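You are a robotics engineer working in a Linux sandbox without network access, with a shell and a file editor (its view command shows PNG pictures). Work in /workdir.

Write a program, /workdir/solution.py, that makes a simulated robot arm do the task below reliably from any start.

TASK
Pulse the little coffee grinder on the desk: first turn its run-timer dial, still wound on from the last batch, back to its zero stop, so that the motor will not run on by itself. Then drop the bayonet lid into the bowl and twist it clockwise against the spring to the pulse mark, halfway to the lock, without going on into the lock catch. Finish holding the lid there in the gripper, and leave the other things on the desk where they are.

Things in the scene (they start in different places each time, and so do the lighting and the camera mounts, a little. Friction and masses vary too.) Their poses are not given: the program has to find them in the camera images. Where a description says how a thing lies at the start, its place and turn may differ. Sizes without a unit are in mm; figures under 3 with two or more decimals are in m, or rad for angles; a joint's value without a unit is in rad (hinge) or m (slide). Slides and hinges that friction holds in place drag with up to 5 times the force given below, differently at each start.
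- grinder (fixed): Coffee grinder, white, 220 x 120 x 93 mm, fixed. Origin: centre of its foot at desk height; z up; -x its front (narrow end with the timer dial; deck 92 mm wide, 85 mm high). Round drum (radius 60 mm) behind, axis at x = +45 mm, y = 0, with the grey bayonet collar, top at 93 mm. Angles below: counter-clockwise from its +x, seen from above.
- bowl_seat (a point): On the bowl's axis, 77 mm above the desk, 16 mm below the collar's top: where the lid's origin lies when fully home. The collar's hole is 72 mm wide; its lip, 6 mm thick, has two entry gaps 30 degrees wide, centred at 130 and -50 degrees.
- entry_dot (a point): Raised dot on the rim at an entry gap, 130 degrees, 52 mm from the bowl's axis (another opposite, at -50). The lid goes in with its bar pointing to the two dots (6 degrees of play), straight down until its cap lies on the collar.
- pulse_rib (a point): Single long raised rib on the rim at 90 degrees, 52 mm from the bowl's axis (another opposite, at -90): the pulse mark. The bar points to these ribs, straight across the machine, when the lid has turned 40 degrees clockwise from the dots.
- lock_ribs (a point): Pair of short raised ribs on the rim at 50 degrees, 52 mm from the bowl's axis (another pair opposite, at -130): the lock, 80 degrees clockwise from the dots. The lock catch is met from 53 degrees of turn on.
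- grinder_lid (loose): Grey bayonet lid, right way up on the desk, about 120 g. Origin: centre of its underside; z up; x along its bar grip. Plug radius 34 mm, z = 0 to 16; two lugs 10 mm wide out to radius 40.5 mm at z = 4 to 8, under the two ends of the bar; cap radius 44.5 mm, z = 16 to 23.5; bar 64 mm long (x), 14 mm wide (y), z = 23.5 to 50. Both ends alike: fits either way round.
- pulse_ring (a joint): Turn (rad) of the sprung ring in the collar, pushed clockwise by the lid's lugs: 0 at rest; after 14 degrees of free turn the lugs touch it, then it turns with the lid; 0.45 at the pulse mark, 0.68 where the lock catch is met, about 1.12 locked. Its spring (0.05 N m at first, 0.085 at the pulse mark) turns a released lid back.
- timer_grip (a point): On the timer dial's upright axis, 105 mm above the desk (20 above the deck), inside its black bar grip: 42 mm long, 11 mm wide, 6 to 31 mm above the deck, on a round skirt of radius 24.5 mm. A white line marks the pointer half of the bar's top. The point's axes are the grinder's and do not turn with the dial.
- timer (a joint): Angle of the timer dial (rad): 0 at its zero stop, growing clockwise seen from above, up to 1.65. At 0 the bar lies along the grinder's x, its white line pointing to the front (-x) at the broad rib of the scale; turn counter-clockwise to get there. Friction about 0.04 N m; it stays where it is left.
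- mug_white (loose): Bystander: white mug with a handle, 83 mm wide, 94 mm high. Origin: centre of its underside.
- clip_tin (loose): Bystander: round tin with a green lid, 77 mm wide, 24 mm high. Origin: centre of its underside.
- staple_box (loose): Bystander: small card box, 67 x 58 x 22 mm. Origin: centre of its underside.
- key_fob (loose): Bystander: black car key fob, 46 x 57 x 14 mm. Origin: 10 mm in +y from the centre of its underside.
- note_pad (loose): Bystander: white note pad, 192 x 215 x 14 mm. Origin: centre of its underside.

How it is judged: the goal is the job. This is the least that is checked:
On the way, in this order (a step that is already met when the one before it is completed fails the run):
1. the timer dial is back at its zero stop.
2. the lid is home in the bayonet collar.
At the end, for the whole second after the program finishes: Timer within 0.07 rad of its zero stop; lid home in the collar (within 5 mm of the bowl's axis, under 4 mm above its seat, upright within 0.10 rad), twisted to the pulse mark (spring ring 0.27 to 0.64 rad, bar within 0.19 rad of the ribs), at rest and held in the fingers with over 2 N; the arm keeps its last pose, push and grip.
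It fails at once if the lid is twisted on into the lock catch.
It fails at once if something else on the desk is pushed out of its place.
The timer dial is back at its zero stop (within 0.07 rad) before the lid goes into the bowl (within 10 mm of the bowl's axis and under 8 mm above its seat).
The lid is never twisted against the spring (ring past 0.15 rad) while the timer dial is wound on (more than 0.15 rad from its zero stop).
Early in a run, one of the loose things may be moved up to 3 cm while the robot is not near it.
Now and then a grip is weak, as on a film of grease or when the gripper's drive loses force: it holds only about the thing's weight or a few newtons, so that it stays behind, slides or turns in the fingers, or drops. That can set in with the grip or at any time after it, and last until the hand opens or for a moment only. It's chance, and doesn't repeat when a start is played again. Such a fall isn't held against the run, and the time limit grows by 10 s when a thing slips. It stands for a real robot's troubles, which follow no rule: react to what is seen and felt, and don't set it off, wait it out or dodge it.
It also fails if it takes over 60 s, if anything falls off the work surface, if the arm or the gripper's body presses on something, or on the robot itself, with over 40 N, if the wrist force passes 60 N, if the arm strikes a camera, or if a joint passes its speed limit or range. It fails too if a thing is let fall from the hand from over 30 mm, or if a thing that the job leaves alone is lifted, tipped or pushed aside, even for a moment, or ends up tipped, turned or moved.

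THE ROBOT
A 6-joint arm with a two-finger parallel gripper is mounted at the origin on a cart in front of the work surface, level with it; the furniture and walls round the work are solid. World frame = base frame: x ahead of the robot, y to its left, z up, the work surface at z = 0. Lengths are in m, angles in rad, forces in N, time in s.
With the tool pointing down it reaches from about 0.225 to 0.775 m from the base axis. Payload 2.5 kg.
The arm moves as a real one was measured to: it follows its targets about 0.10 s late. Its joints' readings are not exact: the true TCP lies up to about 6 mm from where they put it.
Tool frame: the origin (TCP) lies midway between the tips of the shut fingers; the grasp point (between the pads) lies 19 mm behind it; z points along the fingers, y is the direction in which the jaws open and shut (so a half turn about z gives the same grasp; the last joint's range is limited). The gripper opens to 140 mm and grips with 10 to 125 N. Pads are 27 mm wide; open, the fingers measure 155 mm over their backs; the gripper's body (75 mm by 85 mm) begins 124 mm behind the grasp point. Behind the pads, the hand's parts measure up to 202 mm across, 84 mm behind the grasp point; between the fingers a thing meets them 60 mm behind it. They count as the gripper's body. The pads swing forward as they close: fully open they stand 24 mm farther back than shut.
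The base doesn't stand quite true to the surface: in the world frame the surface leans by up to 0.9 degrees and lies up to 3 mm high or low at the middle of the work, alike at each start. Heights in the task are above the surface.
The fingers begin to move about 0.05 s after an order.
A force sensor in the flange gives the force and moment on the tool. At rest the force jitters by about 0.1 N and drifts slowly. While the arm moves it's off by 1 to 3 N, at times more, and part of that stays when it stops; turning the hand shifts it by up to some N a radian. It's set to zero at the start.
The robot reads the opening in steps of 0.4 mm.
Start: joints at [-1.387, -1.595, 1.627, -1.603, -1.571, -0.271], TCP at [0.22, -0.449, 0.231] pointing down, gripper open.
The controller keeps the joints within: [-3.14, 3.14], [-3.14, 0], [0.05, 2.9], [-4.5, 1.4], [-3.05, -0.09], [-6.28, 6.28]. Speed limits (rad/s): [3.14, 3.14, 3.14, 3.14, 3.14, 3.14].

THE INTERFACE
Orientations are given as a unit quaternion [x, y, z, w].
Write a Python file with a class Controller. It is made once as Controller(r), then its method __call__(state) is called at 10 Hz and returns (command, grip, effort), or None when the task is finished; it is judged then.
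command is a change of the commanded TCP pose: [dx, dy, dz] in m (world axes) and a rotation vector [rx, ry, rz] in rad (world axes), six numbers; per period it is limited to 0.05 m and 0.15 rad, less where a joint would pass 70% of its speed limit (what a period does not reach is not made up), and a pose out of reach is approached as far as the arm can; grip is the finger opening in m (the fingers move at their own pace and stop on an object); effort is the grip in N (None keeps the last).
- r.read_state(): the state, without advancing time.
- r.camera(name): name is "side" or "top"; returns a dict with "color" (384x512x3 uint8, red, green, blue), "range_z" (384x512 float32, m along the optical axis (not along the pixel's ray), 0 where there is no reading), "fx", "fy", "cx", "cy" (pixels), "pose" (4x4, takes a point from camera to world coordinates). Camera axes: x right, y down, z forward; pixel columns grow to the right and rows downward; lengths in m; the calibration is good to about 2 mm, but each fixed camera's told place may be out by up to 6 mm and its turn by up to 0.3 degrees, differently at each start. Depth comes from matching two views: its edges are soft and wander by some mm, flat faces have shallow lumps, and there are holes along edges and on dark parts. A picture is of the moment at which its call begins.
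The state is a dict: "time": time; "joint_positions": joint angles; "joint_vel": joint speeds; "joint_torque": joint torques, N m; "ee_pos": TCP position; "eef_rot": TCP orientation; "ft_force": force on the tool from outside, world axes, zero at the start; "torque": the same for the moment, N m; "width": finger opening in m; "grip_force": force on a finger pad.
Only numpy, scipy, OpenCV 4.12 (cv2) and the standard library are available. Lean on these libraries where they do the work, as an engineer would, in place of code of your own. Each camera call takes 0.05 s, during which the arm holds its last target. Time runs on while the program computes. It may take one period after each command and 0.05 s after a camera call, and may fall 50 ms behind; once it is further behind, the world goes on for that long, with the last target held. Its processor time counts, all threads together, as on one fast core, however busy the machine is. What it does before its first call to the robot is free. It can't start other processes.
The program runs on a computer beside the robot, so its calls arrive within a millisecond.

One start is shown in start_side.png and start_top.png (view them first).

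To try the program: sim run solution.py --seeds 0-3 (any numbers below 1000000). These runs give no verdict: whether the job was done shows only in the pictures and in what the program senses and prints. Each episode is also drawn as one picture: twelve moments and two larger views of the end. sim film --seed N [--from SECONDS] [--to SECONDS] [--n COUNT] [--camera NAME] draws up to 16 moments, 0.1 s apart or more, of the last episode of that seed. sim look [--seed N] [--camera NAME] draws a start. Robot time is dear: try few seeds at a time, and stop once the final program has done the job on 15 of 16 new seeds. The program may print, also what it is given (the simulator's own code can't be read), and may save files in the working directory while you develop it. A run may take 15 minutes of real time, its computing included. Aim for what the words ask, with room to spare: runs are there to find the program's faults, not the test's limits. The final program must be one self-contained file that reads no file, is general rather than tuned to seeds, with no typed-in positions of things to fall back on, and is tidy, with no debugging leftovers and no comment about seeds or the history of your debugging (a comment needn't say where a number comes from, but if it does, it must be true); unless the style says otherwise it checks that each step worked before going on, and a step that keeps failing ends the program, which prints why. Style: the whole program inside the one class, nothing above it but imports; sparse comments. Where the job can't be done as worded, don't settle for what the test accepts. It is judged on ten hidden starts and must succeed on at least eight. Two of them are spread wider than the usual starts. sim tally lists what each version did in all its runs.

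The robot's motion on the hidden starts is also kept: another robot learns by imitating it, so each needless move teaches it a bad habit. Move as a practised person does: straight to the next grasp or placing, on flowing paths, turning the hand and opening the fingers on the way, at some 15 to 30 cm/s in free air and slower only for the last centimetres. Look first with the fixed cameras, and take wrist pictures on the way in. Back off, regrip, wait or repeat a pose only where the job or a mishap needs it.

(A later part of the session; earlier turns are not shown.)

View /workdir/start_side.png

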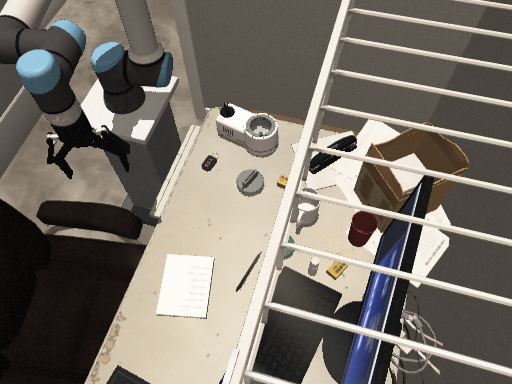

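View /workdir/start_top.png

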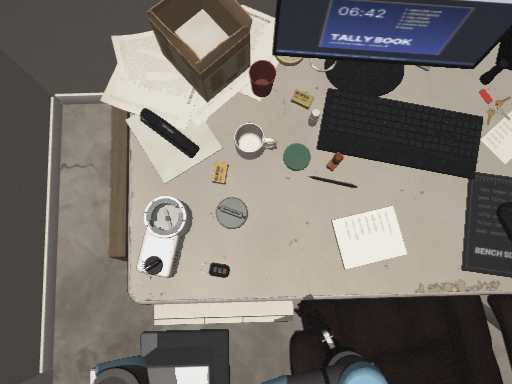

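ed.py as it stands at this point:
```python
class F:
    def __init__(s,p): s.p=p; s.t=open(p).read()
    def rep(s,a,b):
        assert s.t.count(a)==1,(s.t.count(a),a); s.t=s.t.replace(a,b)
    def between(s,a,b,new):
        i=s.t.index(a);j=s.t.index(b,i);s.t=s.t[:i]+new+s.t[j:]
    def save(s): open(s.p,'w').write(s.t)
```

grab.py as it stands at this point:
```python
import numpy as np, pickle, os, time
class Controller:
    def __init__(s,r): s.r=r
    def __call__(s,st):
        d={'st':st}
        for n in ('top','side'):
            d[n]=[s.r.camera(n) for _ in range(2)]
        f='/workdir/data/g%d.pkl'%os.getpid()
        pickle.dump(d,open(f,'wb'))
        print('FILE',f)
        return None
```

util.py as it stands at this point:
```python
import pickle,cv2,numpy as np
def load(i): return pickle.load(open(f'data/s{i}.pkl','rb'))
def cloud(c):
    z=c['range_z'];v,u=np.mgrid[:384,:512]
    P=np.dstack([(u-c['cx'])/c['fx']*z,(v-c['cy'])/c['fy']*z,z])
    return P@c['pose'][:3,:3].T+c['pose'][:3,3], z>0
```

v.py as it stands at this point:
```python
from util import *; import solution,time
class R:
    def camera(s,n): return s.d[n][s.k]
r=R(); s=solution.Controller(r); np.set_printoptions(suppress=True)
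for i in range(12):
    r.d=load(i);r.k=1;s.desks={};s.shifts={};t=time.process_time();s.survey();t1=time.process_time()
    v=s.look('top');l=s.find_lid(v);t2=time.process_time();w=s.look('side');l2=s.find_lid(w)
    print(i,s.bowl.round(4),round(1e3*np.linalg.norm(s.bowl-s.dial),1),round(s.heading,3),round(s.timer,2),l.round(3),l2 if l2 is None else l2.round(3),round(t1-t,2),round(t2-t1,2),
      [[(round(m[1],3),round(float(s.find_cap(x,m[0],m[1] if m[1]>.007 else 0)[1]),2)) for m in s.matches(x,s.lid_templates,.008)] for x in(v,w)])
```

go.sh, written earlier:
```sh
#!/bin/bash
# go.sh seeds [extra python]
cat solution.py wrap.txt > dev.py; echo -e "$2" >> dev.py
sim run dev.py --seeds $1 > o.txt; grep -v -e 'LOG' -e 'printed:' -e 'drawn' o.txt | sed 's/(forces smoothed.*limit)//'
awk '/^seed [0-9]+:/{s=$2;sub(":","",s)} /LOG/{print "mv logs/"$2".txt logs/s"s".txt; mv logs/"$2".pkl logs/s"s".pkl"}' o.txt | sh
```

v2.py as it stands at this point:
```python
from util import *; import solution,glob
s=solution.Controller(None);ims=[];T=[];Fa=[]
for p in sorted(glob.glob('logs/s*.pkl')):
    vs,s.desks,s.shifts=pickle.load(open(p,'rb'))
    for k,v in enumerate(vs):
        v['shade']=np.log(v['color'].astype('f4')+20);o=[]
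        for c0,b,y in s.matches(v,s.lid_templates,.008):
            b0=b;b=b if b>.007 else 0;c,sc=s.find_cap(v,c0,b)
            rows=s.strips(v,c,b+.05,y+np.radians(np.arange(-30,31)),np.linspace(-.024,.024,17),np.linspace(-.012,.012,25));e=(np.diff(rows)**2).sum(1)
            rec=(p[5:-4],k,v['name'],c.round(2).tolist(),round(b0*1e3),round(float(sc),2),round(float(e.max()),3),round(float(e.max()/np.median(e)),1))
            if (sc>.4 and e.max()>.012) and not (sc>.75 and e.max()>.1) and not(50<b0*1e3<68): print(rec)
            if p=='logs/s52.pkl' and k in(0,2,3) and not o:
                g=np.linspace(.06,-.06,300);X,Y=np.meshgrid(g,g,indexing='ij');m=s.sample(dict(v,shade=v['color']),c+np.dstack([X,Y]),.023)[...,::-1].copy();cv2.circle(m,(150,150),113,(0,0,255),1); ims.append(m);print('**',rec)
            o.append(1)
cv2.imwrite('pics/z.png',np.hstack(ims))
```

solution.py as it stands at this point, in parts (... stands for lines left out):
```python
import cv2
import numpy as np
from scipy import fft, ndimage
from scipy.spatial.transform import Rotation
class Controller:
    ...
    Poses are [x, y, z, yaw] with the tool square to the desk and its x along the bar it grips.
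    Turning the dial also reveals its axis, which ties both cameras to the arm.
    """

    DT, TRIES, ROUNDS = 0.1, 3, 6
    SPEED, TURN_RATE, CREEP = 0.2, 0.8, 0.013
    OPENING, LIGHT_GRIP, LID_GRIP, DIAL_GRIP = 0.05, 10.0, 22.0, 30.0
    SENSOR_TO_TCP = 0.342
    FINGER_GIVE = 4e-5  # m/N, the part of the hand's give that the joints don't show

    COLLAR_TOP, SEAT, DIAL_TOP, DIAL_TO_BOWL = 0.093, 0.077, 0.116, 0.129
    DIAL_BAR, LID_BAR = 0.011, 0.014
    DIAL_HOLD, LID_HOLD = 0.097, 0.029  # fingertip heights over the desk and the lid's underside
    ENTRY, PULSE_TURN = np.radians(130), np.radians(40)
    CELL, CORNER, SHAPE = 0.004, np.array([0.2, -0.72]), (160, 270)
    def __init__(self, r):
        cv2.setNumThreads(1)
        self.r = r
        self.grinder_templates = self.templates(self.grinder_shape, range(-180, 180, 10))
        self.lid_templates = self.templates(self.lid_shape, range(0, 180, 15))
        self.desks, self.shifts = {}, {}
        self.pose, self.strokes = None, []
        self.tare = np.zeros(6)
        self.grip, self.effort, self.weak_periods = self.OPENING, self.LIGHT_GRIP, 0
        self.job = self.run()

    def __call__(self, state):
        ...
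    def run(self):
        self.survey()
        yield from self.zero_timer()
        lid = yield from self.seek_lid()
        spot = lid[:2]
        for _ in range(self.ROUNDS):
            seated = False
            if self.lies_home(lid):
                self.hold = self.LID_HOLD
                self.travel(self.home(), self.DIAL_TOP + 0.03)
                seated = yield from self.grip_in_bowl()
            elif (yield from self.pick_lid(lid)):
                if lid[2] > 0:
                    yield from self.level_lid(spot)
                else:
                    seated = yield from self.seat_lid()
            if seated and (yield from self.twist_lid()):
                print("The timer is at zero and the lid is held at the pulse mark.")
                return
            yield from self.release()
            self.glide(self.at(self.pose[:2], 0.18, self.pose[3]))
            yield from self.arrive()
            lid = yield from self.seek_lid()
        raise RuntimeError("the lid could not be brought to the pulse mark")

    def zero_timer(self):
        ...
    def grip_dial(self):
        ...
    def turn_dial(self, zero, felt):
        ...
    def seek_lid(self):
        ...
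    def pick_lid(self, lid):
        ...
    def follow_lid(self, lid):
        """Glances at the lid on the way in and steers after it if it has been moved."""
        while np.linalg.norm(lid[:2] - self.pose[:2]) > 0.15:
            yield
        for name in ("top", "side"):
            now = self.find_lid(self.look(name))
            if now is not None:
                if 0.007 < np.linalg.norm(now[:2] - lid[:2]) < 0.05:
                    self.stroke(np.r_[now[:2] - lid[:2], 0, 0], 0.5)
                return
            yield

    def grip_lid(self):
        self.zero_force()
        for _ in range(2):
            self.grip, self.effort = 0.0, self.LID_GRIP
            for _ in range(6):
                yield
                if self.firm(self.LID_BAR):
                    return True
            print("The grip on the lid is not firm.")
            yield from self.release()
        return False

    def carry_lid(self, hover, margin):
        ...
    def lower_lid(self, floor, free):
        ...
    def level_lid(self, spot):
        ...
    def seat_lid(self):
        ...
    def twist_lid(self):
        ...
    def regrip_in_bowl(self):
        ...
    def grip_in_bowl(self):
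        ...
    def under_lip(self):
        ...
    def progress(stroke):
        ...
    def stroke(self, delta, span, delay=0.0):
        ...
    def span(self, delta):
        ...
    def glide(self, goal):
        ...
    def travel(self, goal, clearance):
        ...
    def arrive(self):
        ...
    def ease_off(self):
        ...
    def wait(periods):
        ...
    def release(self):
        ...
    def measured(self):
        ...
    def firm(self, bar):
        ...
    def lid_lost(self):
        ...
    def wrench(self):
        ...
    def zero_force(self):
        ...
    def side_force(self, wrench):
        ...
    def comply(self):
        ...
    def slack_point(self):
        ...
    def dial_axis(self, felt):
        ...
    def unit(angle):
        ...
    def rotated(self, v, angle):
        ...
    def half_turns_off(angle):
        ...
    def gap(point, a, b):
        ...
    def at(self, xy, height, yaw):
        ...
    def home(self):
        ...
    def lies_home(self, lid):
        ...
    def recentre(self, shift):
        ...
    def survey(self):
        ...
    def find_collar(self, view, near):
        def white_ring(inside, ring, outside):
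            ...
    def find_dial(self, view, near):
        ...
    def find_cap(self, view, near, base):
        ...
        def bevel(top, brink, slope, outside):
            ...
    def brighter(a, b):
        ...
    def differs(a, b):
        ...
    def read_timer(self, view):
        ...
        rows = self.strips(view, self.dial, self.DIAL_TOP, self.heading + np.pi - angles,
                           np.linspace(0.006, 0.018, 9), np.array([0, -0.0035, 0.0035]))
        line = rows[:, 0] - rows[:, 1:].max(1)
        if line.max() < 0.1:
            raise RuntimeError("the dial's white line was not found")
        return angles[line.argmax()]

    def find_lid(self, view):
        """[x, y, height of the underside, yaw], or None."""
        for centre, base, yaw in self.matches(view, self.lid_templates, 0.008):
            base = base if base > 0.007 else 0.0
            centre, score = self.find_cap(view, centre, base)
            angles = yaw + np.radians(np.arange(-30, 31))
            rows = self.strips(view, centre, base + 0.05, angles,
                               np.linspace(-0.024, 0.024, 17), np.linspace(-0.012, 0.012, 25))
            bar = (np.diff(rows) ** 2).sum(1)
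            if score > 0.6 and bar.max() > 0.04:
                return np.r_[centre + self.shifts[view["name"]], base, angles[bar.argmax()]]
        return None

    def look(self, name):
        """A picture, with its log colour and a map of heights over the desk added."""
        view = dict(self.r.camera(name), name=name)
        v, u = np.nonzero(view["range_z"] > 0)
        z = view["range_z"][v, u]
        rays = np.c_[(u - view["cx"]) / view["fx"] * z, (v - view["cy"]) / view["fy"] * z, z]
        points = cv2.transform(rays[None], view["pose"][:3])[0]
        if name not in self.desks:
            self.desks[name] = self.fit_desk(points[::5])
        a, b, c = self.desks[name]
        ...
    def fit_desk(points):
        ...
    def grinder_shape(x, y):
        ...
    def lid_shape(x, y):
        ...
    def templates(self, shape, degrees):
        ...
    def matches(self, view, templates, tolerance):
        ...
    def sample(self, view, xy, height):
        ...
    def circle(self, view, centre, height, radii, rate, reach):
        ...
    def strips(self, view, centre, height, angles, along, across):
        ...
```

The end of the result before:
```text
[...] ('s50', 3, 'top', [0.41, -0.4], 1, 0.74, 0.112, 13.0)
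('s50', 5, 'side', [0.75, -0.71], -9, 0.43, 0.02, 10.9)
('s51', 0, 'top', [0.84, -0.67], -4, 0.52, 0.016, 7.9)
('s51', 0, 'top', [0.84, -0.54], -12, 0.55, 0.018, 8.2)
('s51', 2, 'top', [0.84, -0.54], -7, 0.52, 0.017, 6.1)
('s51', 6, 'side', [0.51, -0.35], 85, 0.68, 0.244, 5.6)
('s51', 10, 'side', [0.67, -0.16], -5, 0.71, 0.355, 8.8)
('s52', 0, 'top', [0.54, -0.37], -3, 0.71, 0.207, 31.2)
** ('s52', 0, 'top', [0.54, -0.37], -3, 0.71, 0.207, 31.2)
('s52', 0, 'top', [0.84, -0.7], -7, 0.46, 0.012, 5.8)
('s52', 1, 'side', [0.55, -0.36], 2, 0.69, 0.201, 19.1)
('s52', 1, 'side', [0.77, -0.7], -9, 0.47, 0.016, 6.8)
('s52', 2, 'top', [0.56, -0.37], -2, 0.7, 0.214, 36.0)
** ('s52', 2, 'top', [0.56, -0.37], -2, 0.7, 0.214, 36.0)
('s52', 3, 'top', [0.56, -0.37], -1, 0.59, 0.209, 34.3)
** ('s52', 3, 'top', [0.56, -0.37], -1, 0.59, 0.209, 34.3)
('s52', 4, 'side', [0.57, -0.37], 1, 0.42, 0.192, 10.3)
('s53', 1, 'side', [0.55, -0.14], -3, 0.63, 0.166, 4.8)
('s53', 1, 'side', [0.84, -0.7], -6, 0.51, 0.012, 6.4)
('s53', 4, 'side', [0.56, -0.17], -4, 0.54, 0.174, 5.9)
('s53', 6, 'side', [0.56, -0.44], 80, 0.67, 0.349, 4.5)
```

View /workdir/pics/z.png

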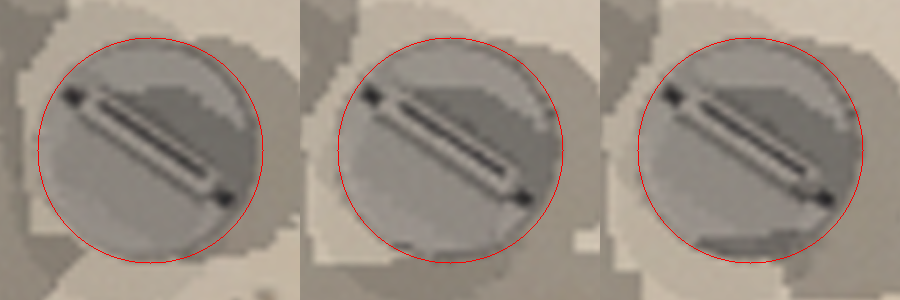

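```bash
cd /workdir; python3 - <<'E'
from ed import F
f=F('solution.py')
f.between("        while np.linalg.norm(lid[:2] - self.pose[:2]) > 0.15:","    def grip_lid",'''        yield from self.wait(6)
        while np.linalg.norm(lid[:2] - self.pose[:2]) > 0.23:
            yield
        now = self.find_lid(self.look("top"))
        if now is not None and 0.007 < np.linalg.norm(now[:2] - lid[:2]) < 0.05:
            self.stroke(np.r_[now[:2] - lid[:2], 0, 0], 0.5)

''')
f.between("    def find_lid","    def look",'''    def find_lid(self, view):
        """[x, y, height of the underside, yaw], or None."""
        shift = self.shifts[view["name"]]
        for centre, base, yaw in self.matches(view, self.lid_templates, 0.008):
            is_dial = np.linalg.norm(centre + shift - self.dial) < 0.03 and base < 0.08
            if is_dial or np.linalg.norm(centre) > self.REACH:
                continue
            base = base if base > 0.007 else 0.0
            centre, score = self.find_cap(view, centre, base)
            angles = yaw + np.radians(np.arange(-30, 31))
            rows = self.strips(view, centre, base + 0.05, angles,
                               np.linspace(-0.024, 0.024, 17), np.linspace(-0.012, 0.012, 25))
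            bar = (np.diff(rows) ** 2).sum(1)
            if score > (0.48 if view["name"] == "top" else 0.6) and bar.max() > 0.04:
                return np.r_[centre + shift, base, angles[bar.argmax()]]
        return None

''')
f.rep("SENSOR_TO_TCP = 0.342","REACH, SENSOR_TO_TCP = 0.8, 0.342")
f.save()
E
sed -i 's/range(2)/range(1)/' grab.py; sim run grab.py --seeds 100-135 > o.txt; awk '/^seed/{s=$2;sub(":","",s)} /FILE/{print "mv "$2" data/s"s".pkl"}' o.txt | sh
cat > v.py <<'E'
from util import *; import solution
class R:
    def camera(s,n): return s.d[n][0]
r=R(); s=solution.Controller(r); np.set_printoptions(suppress=True); ims=[]
for i in range(100,136):
    r.d=load(i);s.desks={};s.shifts={}
    try: s.survey()
    except RuntimeError as e: print(i,e); continue
    v=s.look('top');w=s.look('side');l=s.find_lid(v);l2=s.find_lid(w);sh=s.shifts['top']
    print(i,s.bowl.round(2),'%.1f hd %.2f t %.2f'%(1e3*np.linalg.norm(s.bowl-s.dial),s.heading,s.timer),'col %.2f dial %.2f side %.2f'%(s.find_collar(v,s.bowl-sh)[1],s.find_dial(v,s.dial-sh)[1],s.find_dial(w,s.dial-sh)[1]),(sh*1e3).round(0),l.round(2),'%.2f'%s.find_cap(v,l[:2]-sh,0)[1],None if l2 is None else ((l2-l)[:2]*1e3).round(1))
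    g=np.linspace(.065,-.065,130);X,Y=np.meshgrid(g,g,indexing='ij');Rr=lambda a:np.dstack([X*np.cos(a)-Y*np.sin(a),X*np.sin(a)+Y*np.cos(a)]);vc=dict(v,shade=v['color'])
    m=[s.sample(vc,s.bowl-sh+Rr(s.heading),.093),s.sample(vc,s.dial-sh+Rr(s.heading-s.timer)*.5,.116),s.sample(vc,l[:2]-sh+Rr(l[3]),.023)]
    cv2.circle(m[0],(65,65),57,(255,0,0));cv2.circle(m[2],(65,65),45,(255,0,0));m[1][::4,65]=(255,0,0);ims.append(np.hstack(m))
cv2.imwrite('pics/z.png',np.vstack([np.hstack(ims[k:k+4]) for k in range(0,len(ims)-3,4)])[...,::-1])
E
python3 v.py
```

View /workdir/pics/z.png

```text
100 [ 0.56 -0.18] 130.0 hd -0.27 t 0.90 col 1.30 dial 0.93 side 0.99 [0. 3.] [ 0.43 -0.33  0.    2.78] 0.99 [ 1.2 -1.2]
101 [ 0.53 -0.28] 130.8 hd 0.06 t 0.86 col 1.30 dial 0.99 side 0.98 [ 0. -4.] [ 0.46  0.01  0.   -0.03] 1.17 None
102 [ 0.6  -0.15] 129.9 hd -0.12 t 0.92 col 1.32 dial 0.97 side 0.95 [-3. -6.] [ 0.43 -0.4   0.    2.2 ] 0.98 [1.2 0.4]
103 [ 0.52 -0.17] 129.3 hd -0.15 t 1.04 col 1.32 dial 0.99 side 0.97 [-4. -3.] [ 0.56 -0.43  0.    0.09] 1.12 None
104 [ 0.59 -0.07] 130.1 hd -0.23 t 1.22 col 1.32 dial 0.97 side 0.96 [ 2. -2.] [ 0.56 -0.34  0.    2.86] 1.09 None
105 [ 0.49 -0.32] 129.2 hd -0.09 t 0.82 col 1.14 dial 0.98 side 0.98 [-1. -8.] [ 0.5  -0.11  0.    0.  ] 1.11 [-0.4 -1.6]
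106 [ 0.58 -0.35] 130.1 hd 0.23 t 1.04 col 1.33 dial 1.00 side 0.93 [ 2. -0.] [ 0.51 -0.09  0.    1.69] 0.84 None
107 [ 0.55 -0.13] 129.9 hd 0.14 t 1.26 col 1.19 dial 0.98 side 0.98 [-1.  1.] [ 0.43 -0.33  0.    1.05] 0.99 [0.  1.2]
108 [ 0.6  -0.07] 129.1 hd -0.09 t 1.14 col 1.44 dial 0.98 side 0.97 [3. 5.] [ 0.45 -0.4   0.    1.94] 1.15 [0.8 0.4]
109 [ 0.55 -0.28] 130.5 hd -0.10 t 1.50 col 1.40 dial 0.95 side 0.96 [2. 8.] [ 0.46 -0.03  0.    2.29] 1.10 None
110 [ 0.5  -0.27] 129.4 hd 0.01 t 0.98 col 1.49 dial 1.00 side 0.99 [ 6. -4.] [ 0.51 -0.06  0.    0.49] 0.77 [1.6 2.8]
111 [ 0.59 -0.33] 130.0 hd -0.20 t 0.80 col 1.25 dial 1.00 side 0.88 [ 4. -2.] [ 0.59 -0.17  0.    0.12] 0.82 None
112 [ 0.57 -0.16] 130.1 hd -0.28 t 1.22 col 1.42 dial 0.99 side 0.96 [ 1. -6.] [ 0.56 -0.4   0.    2.18] 1.00 None
113 [ 0.54 -0.11] 130.9 hd 0.06 t 1.22 col 1.16 dial 0.96 side 0.97 [-5. -3.] [ 0.64 -0.2   0.    0.28] 1.10 [0.8 1.2]
114 [ 0.58 -0.26] 129.3 hd 0.13 t 0.82 col 1.11 dial 0.99 side 0.97 [4. 3.] [ 0.55 -0.07  0.    1.97] 1.08 None
115 [ 0.52 -0.31] 130.2 hd 0.19 t 1.00 col 1.08 dial 0.99 side 0.97 [ 4. -2.] [ 0.44 -0.12  0.    1.57] 1.13 [-1.2  2.8]
116 [ 0.57 -0.34] 129.1 hd 0.14 t 1.10 col 1.15 dial 0.96 side 0.98 [ 2. -4.] [ 0.55 -0.07  0.    1.57] 1.10 None
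117 [ 0.56 -0.05] 129.9 hd -0.08 t 1.12 col 1.32 dial 0.99 side 0.89 [3. 2.] [ 0.63 -0.27  0.    2.34] 0.61 None
118 [ 0.51 -0.35] 129.7 hd -0.17 t 1.30 col 1.50 dial 1.00 side 0.97 [ 6. -2.] [ 0.55 -0.15  0.    1.83] 1.03 [-0.4 -2.4]
119 [ 0.6  -0.06] 130.2 hd -0.22 t 1.40 col 1.18 dial 0.93 side 0.93 [1. 0.] [ 0.55 -0.4   0.    0.65] 1.12 [-0.4  2.4]
120 [ 0.53 -0.15] 130.8 hd 0.09 t 1.24 col 1.06 dial 0.90 side 0.98 [-3.  3.] [ 0.4  -0.43  0.    1.43] 1.12 [ 0.8 -2.8]
121 [ 0.57 -0.12] 130.0 hd 0.06 t 1.16 col 1.41 dial 0.99 side 0.98 [3. 2.] [ 0.41 -0.39  0.   -0.03] 0.88 [-1.6  3.6]
122 [ 0.59 -0.33] 129.3 hd -0.10 t 1.22 col 1.44 dial 0.97 side 0.95 [ 5. -2.] [ 0.43 -0.04  0.    2.81] 1.08 [-0.8  3.6]
123 [ 0.55 -0.42] 129.1 hd -0.18 t 1.32 col 1.29 dial 1.00 side 0.92 [ 0. -5.] [ 0.6  -0.15  0.    0.4 ] 0.67 None
124 [ 0.61 -0.22] 131.0 hd 0.15 t 1.02 col 1.24 dial 0.99 side 0.78 [-7.  1.] [ 0.47 -0.    0.    2.71] 1.09 None
125 [ 0.64 -0.27] 129.8 hd 0.00 t 0.94 col 1.33 dial 0.96 side 0.99 [ 4. -0.] [ 0.43 -0.13  0.    2.09] 1.07 [-0.4  1.6]
126 [ 0.6  -0.07] 130.8 hd -0.05 t 0.80 col 1.35 dial 0.96 side 0.95 [-1. -0.] [ 0.45 -0.43  0.    2.76] 1.05 [ 1.2 -0.8]
127 [ 0.56 -0.06] 129.0 hd 0.25 t 0.68 col 1.45 dial 0.99 side 0.98 [-2. -2.] [ 0.45 -0.29  0.    1.8 ] 1.16 [ 1.6 -0.8]
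128 [ 0.51 -0.4 ] 129.6 hd -0.25 t 0.82 col 1.42 dial 1.00 side 0.95 [ 1. -3.] [ 0.56 -0.19  0.    1.08] 1.08 [-2.4 -1.6]
129 [ 0.49 -0.41] 130.3 hd 0.22 t 0.76 col 1.46 dial 0.99 side 0.95 [-2.  0.] [ 0.43 -0.02  0.    0.68] 0.93 [-2.   4.8]
130 [ 0.56 -0.33] 129.3 hd -0.19 t 1.22 col 1.19 dial 0.98 side 0.99 [ 0. -5.] [ 0.55 -0.08  0.    1.57] 1.05 None
131 [ 0.66 -0.24] 130.0 hd 0.12 t 0.84 col 1.38 dial 0.99 side 0.98 [ 1. -0.] [ 0.48 -0.05  0.    2.41] 0.97 [2.  0.8]
132 [ 0.58 -0.28] 130.5 hd 0.23 t 0.84 col 1.50 dial 1.00 side 0.93 [-3. -0.] [0.52 0.   0.   2.86] 0.82 None
133 [ 0.61 -0.07] 129.5 hd 0.04 t 1.08 col 1.39 dial 0.97 side 0.98 [-2. -4.] [ 0.56 -0.28  0.    1.05] 0.79 [-1.2  0.8]
134 [ 0.56 -0.08] 129.0 hd -0.19 t 1.10 col 1.33 dial 0.98 side 0.98 [1. 5.] [ 0.48 -0.26  0.    1.06] 1.01 [-1.2 -1.2]
135 [ 0.54 -0.39] 129.0 hd -0.25 t 1.08 col 1.38 dial 0.99 side 0.97 [3. 4.] [ 0.44 -0.2   0.    2.97] 0.72 [-2.8  2.8]
```

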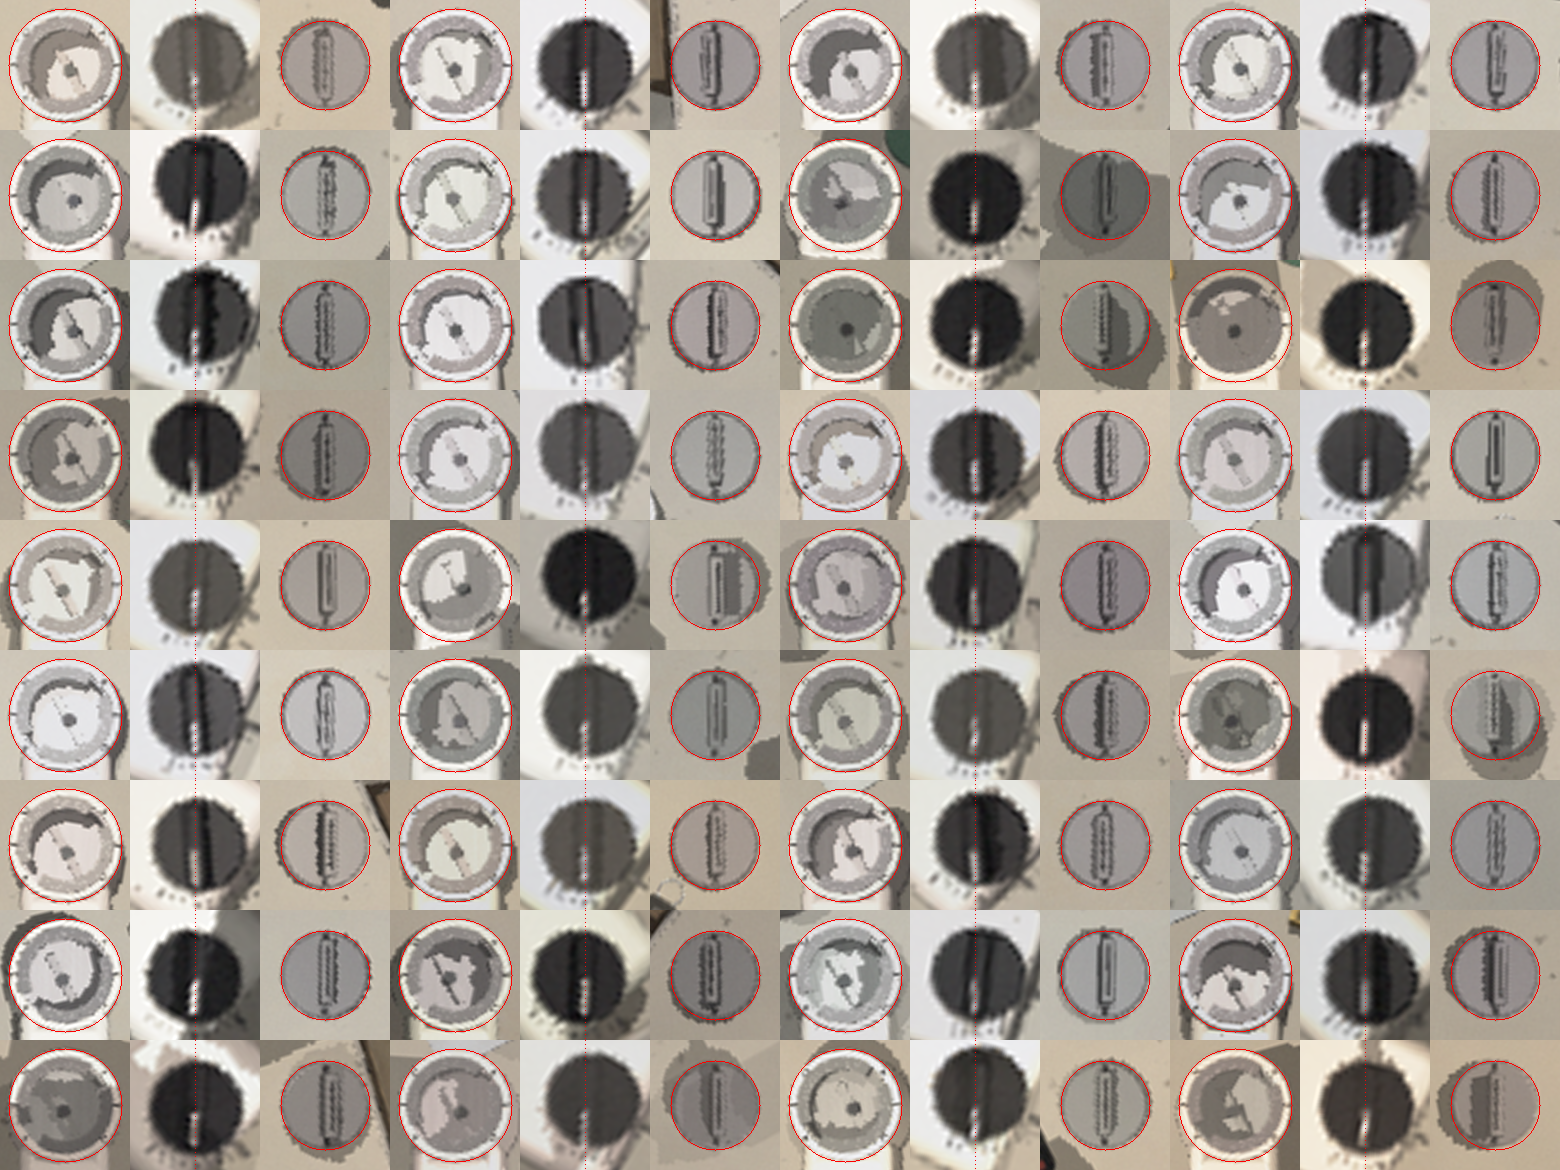

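```bash
cd /workdir; python3 - <<'E'
from ed import F
f=F('solution.py')
f.rep("(0.48 if","(0.42 if")
f.rep("        self.tare = np.zeros(6)\n","        self.tare, self.hold = np.zeros(6), self.LID_HOLD\n")
f.rep("            lid = yield from self.seek_lid()\n        raise","            lid = yield from self.seek_lid()\n        raise")
f.save()
E
./go.sh 51,53 "_f=Controller.find_lid\ndef g(s,v):\n    l=_f(s,v)\n    if l is not None and not hasattr(s,'lied'): l[:2]+=[.018,.018]\n    s.lied=1\n    return l\nController.find_lid=g"
```

```bash
cd /workdir; sim run solution.py --seeds 1000-1007 | grep -v printed: | sed 's/(forces smoothed.*limit)//'
```

```text
seed 51: ran (13.5 s)
  peaks : {'wrist_N': 16.8, 'joint_speed': 0.42}
    shift [-0.8 -1.4] dial [ 385. -325.] bowl [ 512.8 -346.2] heading -0.164 timer 1.00
    shift [2.8 0.8] dial [ 387.8 -324.2] bowl [ 515.6 -345.4] heading -0.164 timer 1.00
    t 3.9 lid top [ 657.2 -155.     0.    81. ]
    t 5.0 lid top [ 657.2 -155.     0.    81. ]
    t 10.9 seated at [ 0.2 -0.2  1.8]
    t 12.2 end Tz 0.111 w 12.9 g 23.8 dz 2.0 bar 0.001
    The timer is at zero and the lid is held at the pulse mark.
seed 53: ran (13.7 s)
  peaks : {'wrist_N': 9.06, 'joint_speed': 0.37}
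    shift [1.4 1.6] dial [ 442.6 -464.9] bowl [ 568.6 -431.2] heading 0.261 timer 1.20
    shift [-1.9  5.5] dial [ 440.7 -459.4] bowl [ 566.7 -425.7] heading 0.261 timer 1.20
    t 4.1 lid top [ 553.1 -159.7    0.     8. ]
    t 5.0 lid top [ 553.1 -160.1    0.     8. ]
    t 11.1 seated at [ 0.1 -0.2  0.5]
    t 12.4 end Tz 0.133 w 12.9 g 23.3 dz 0.7 bar 0.001
    The timer is at zero and the lid is held at the pulse mark.
2 run
```

```text
seed 1000: ran (14.4 s)
  peaks : {'wrist_N': 9.56, 'joint_speed': 0.5}
    The timer is at zero and the lid is held at the pulse mark.
seed 1001: ran (15.35 s, 0.15 s of it while the program computed)
  peaks : {'wrist_N': 18.6, 'joint_speed': 0.37}
    The timer is at zero and the lid is held at the pulse mark.
seed 1002: ran (14.7 s)
  peaks : {'wrist_N': 11.82, 'joint_speed': 0.47}
    The timer is at zero and the lid is held at the pulse mark.
seed 1003: ran (14.29 s, 0.09 s of it while the program computed)
  peaks : {'wrist_N': 11.28, 'joint_speed': 0.42}
    The timer is at zero and the lid is held at the pulse mark.
seed 1004: ran (14.4 s)
  peaks : {'wrist_N': 8.6, 'joint_speed': 0.37}
    The timer is at zero and the lid is held at the pulse mark.
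seed 1005: ran (14.2 s)
  peaks : {'wrist_N': 11.46, 'joint_speed': 0.39}
    The timer is at zero and the lid is held at the pulse mark.
seed 1006: ran (13.2 s)
  peaks : {'wrist_N': 18.36, 'joint_speed': 0.41}
    The timer is at zero and the lid is held at the pulse mark.
seed 1007: ran (13.37 s, 0.07 s of it while the program computed)
  peaks : {'wrist_N': 20.63, 'joint_speed': 0.51}
    The timer is at zero and the lid is held at the pulse mark.
seed 1000 drawn, picture: /workdir/pics/film_108_1000.png
seed 1001 drawn, picture: /workdir/pics/film_108_1001.png
seed 1002 drawn, picture: /workdir/pics/film_108_1002.png
seed 1003 drawn, picture: /workdir/pics/film_108_1003.png
seed 1004 drawn, picture: /workdir/pics/film_108_1004.png
seed 1005 drawn, picture: /workdir/pics/film_108_1005.png
seed 1006 drawn, picture: /workdir/pics/film_108_1006.png
seed 1007 drawn, picture: /workdir/pics/film_108_1007.png
8 run
```

```bash
cd /workdir; sim run solution.py --seeds 1008-1015 | grep -v -e printed: -e drawn | sed 's/(forces smoothed.*limit)//'; sim tally | tail -12; python3 - <<'E'
import cv2,glob,numpy as np
ims=[]
for s in range(1000,1016):
    m=cv2.imread(sorted(glob.glob(f'pics/film_*_{s}.png'))[-1]); c=m[675+80:675+330,600+160:600+440]
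    c=cv2.resize(c,None,fx=1.7,fy=1.7,interpolation=cv2.INTER_CUBIC); cv2.putText(c,str(s),(5,20),0,.7,(0,255,255),2); ims.append(c)
cv2.imwrite('pics/z.png',np.vstack([np.hstack(ims[k:k+4]) for k in range(0,16,4)]))
E
```

View /workdir/pics/z.png

```text
seed 1008: ran (13.34 s, 0.09 s of it while the program computed)
  peaks : {'wrist_N': 19.71, 'joint_speed': 0.37}
    The timer is at zero and the lid is held at the pulse mark.
seed 1009: ran (13.17 s, 0.07 s of it while the program computed)
  peaks : {'wrist_N': 7.58, 'joint_speed': 0.42}
    The timer is at zero and the lid is held at the pulse mark.
seed 1010: ran (13.89 s, 0.09 s of it while the program computed)
  peaks : {'wrist_N': 19.12, 'joint_speed': 0.38}
    The timer is at zero and the lid is held at the pulse mark.
seed 1011: ran (15.38 s, 0.08 s of it while the program computed)
  peaks : {'wrist_N': 21.53, 'joint_speed': 0.37}
    The timer is at zero and the lid is held at the pulse mark.
seed 1012: ran (13.65 s)
  peaks : {'wrist_N': 22.65, 'joint_speed': 0.37}
    The timer is at zero and the lid is held at the pulse mark.
seed 1013: ran (14.9 s)
  peaks : {'wrist_N': 19.71, 'joint_speed': 0.5}
    The timer is at zero and the lid is held at the pulse mark.
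seed 1014: ran (14.57 s, 0.07 s of it while the program computed)
  peaks : {'wrist_N': 8.84, 'joint_speed': 0.38}
    The timer is at zero and the lid is held at the pulse mark.
seed 1015: ran (14.43 s, 0.08 s of it while the program computed)
  peaks : {'wrist_N': 19.8, 'joint_speed': 0.48}
    The timer is at zero and the lid is held at the pulse mark.
8 run
version 11, dev.py: 1 runs, on seeds 23; peak wrist force 19 N, highest fall 0 mm, largest shift of a thing to be left alone 0 mm
version 12, dev.py: 2 runs, on seeds 24-25; peak wrist force 21 N, highest fall 79 mm, largest shift of a thing to be left alone 0 mm
version 13, dev.py: 2 runs, on seeds 26-27; peak wrist force 20 N, highest fall 2 mm, largest shift of a thing to be left alone 0 mm
version 14, dev.py: 2 runs, on seeds 28-29; peak wrist force 14 N, highest fall 12 mm, largest shift of a thing to be left alone 0 mm
version 15, dev.py: 2 runs, on seeds 26-27; peak wrist force 42 N, highest fall 4 mm, largest shift of a thing to be left alone 0 mm
version 16, dev.py: 1 runs, on seeds 28; peak wrist force 19 N, highest fall 15 mm, largest shift of a thing to be left alone 0 mm
version 17, watch.py: 8 runs, on seeds 40-47; peak wrist force 0 N, highest fall 0 mm, largest shift of a thing to be left alone 0 mm
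version 18, watch.py: 8 runs, on seeds 40-47; peak wrist force 22 N, highest fall 0 mm, largest shift of a thing to be left alone 0 mm
version 19, dev.py: 4 runs, on seeds 50-53; peak wrist force 20 N, highest fall 3 mm, largest shift of a thing to be left alone 0 mm
version 20, grab.py: 36 runs, on seeds 100-135; peak wrist force 0 N, highest fall 0 mm, largest shift of a thing to be left alone 0 mm
version 21, dev.py: 2 runs, on seeds 51,53; peak wrist force 17 N, highest fall 0 mm, largest shift of a thing to be left alone 0 mm
version 22, solution.py as it stands: 16 runs, on seeds 1000-1015; peak wrist force 23 N, highest fall 0 mm, largest shift of a thing to be left alone 0 mm
```

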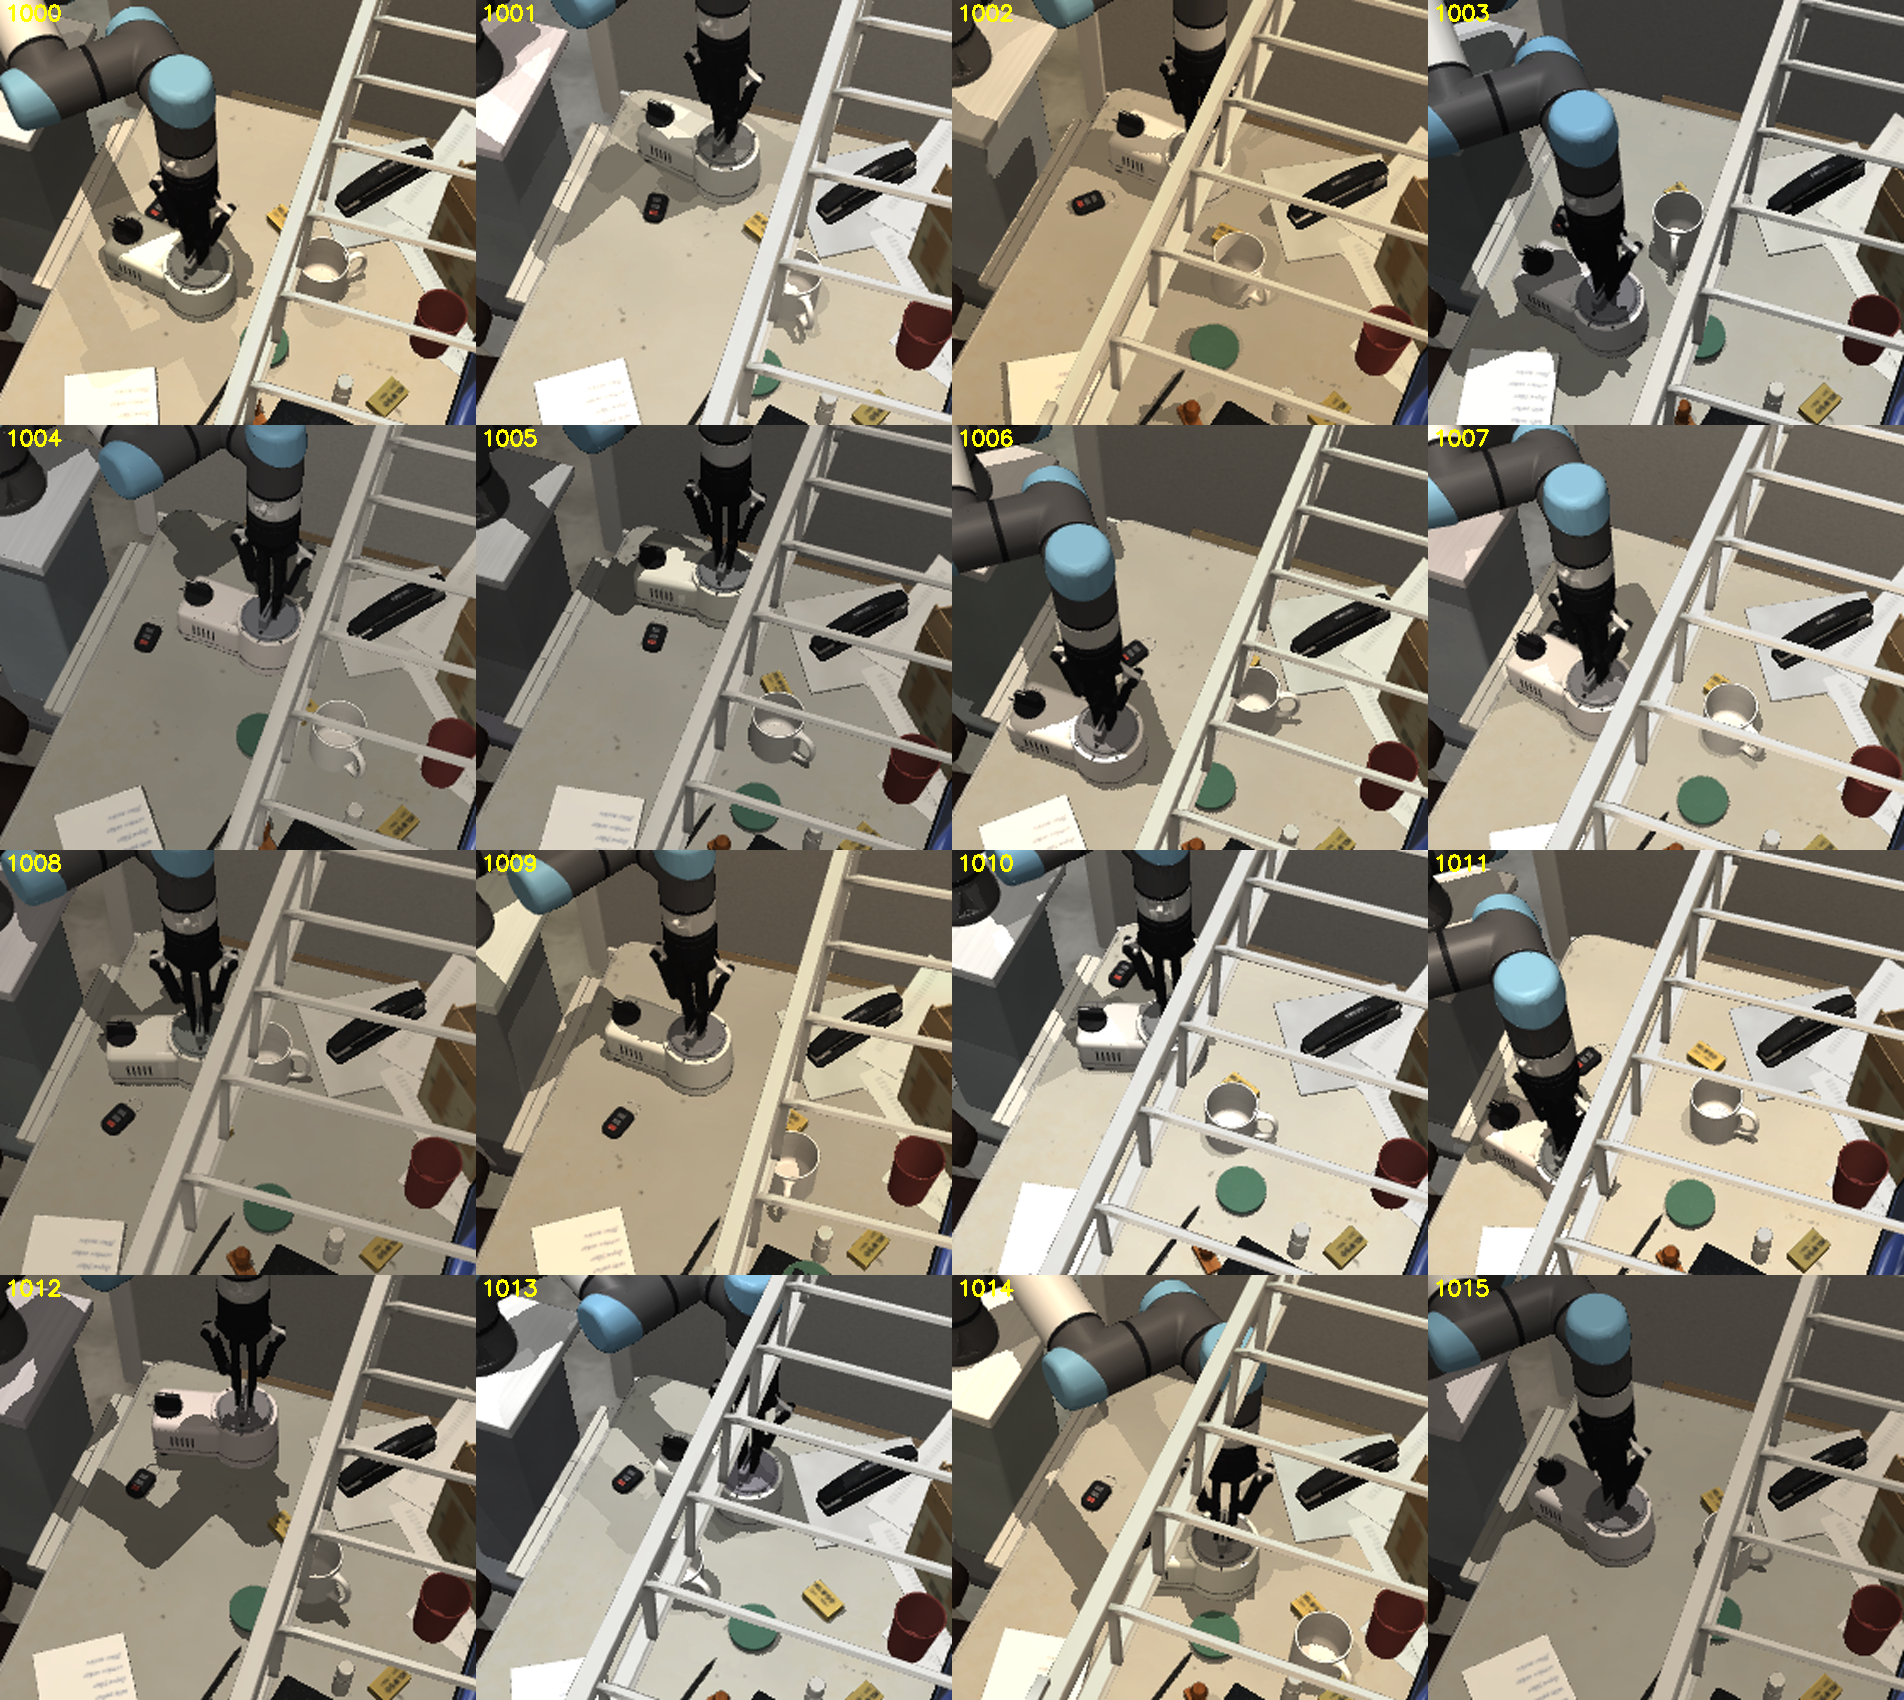

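```bash
cd /workdir; cat > v2.py <<'E'
from util import *; import solution,glob
class R:
    def camera(s,n): return s.d[n]
r=R(); s=solution.Controller(r)
for p in sorted(glob.glob('logs/s*.pkl')):
    vs,_,_=pickle.load(open(p,'rb')); r.d={'top':vs[0],'side':vs[1]}; s.desks={}; s.survey(); s.dial=s.dial-s.shifts['top']; o=[]
    for v in vs[2:]:
        if v['name']=='top':
            v['shade']=np.log(v['color'].astype('f4')+20); c,sc=s.find_dial(v,s.dial)
            if sc>.88 and np.linalg.norm(c-s.dial)<.002: o.append(round(float(s.read_timer(v)),2))
    if o: print(p,round(s.timer,2),'->',o)
E
python3 v2.py; grep -n '#' solution.py; awk 'length>120' solution.py | wc -l; grep -nE 'open\(|pickle|seed' solution.py; wc -l solution.py; sim tally | sed -n '8,11p;$p'
```

```text
logs/s10.pkl 1.34 -> [-0.06, -0.04]
logs/s26.pkl 0.9 -> [-0.0]
logs/s27.pkl 1.28 -> [-0.1, -0.1, -0.12]
logs/s28.pkl 0.78 -> [-0.04, -0.04]
logs/s29.pkl 0.86 -> [-0.0]
logs/s50.pkl 0.9 -> [0.02, 0.02]
logs/s51.pkl 1.0 -> [-0.06]
logs/s53.pkl 1.2 -> [-0.14]
18:    FINGER_GIVE = 4e-5  # m/N, the part of the hand's give that the joints don't show
22:    DIAL_HOLD, LID_HOLD = 0.097, 0.029  # fingertip heights over the desk and the lid's underside
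61:    # The job: each step is a generator that yields once per period
157:                # The slanting side view misplaces a lid that lies tilted on something.
258:                # On a flat, the moment that the sideways force doesn't explain shows which edge bears.
314:    # Motion
375:    # Feel
424:    # Geometry
459:    # Vision
0
618 solution.py
version 17, watch.py: 8 runs, on seeds 40-47; peak wrist force 0 N, highest fall 0 mm, largest shift of a thing to be left alone 0 mm
version 18, watch.py: 8 runs, on seeds 40-47; peak wrist force 22 N, highest fall 0 mm, largest shift of a thing to be left alone 0 mm
version 19, dev.py: 4 runs, on seeds 50-53; peak wrist force 20 N, highest fall 3 mm, largest shift of a thing to be left alone 0 mm
version 20, grab.py: 36 runs, on seeds 100-135; peak wrist force 0 N, highest fall 0 mm, largest shift of a thing to be left alone 0 mm
version 22, solution.py as it stands: 16 runs, on seeds 1000-1015; peak wrist force 23 N, highest fall 0 mm, largest shift of a thing to be left alone 0 mm
```

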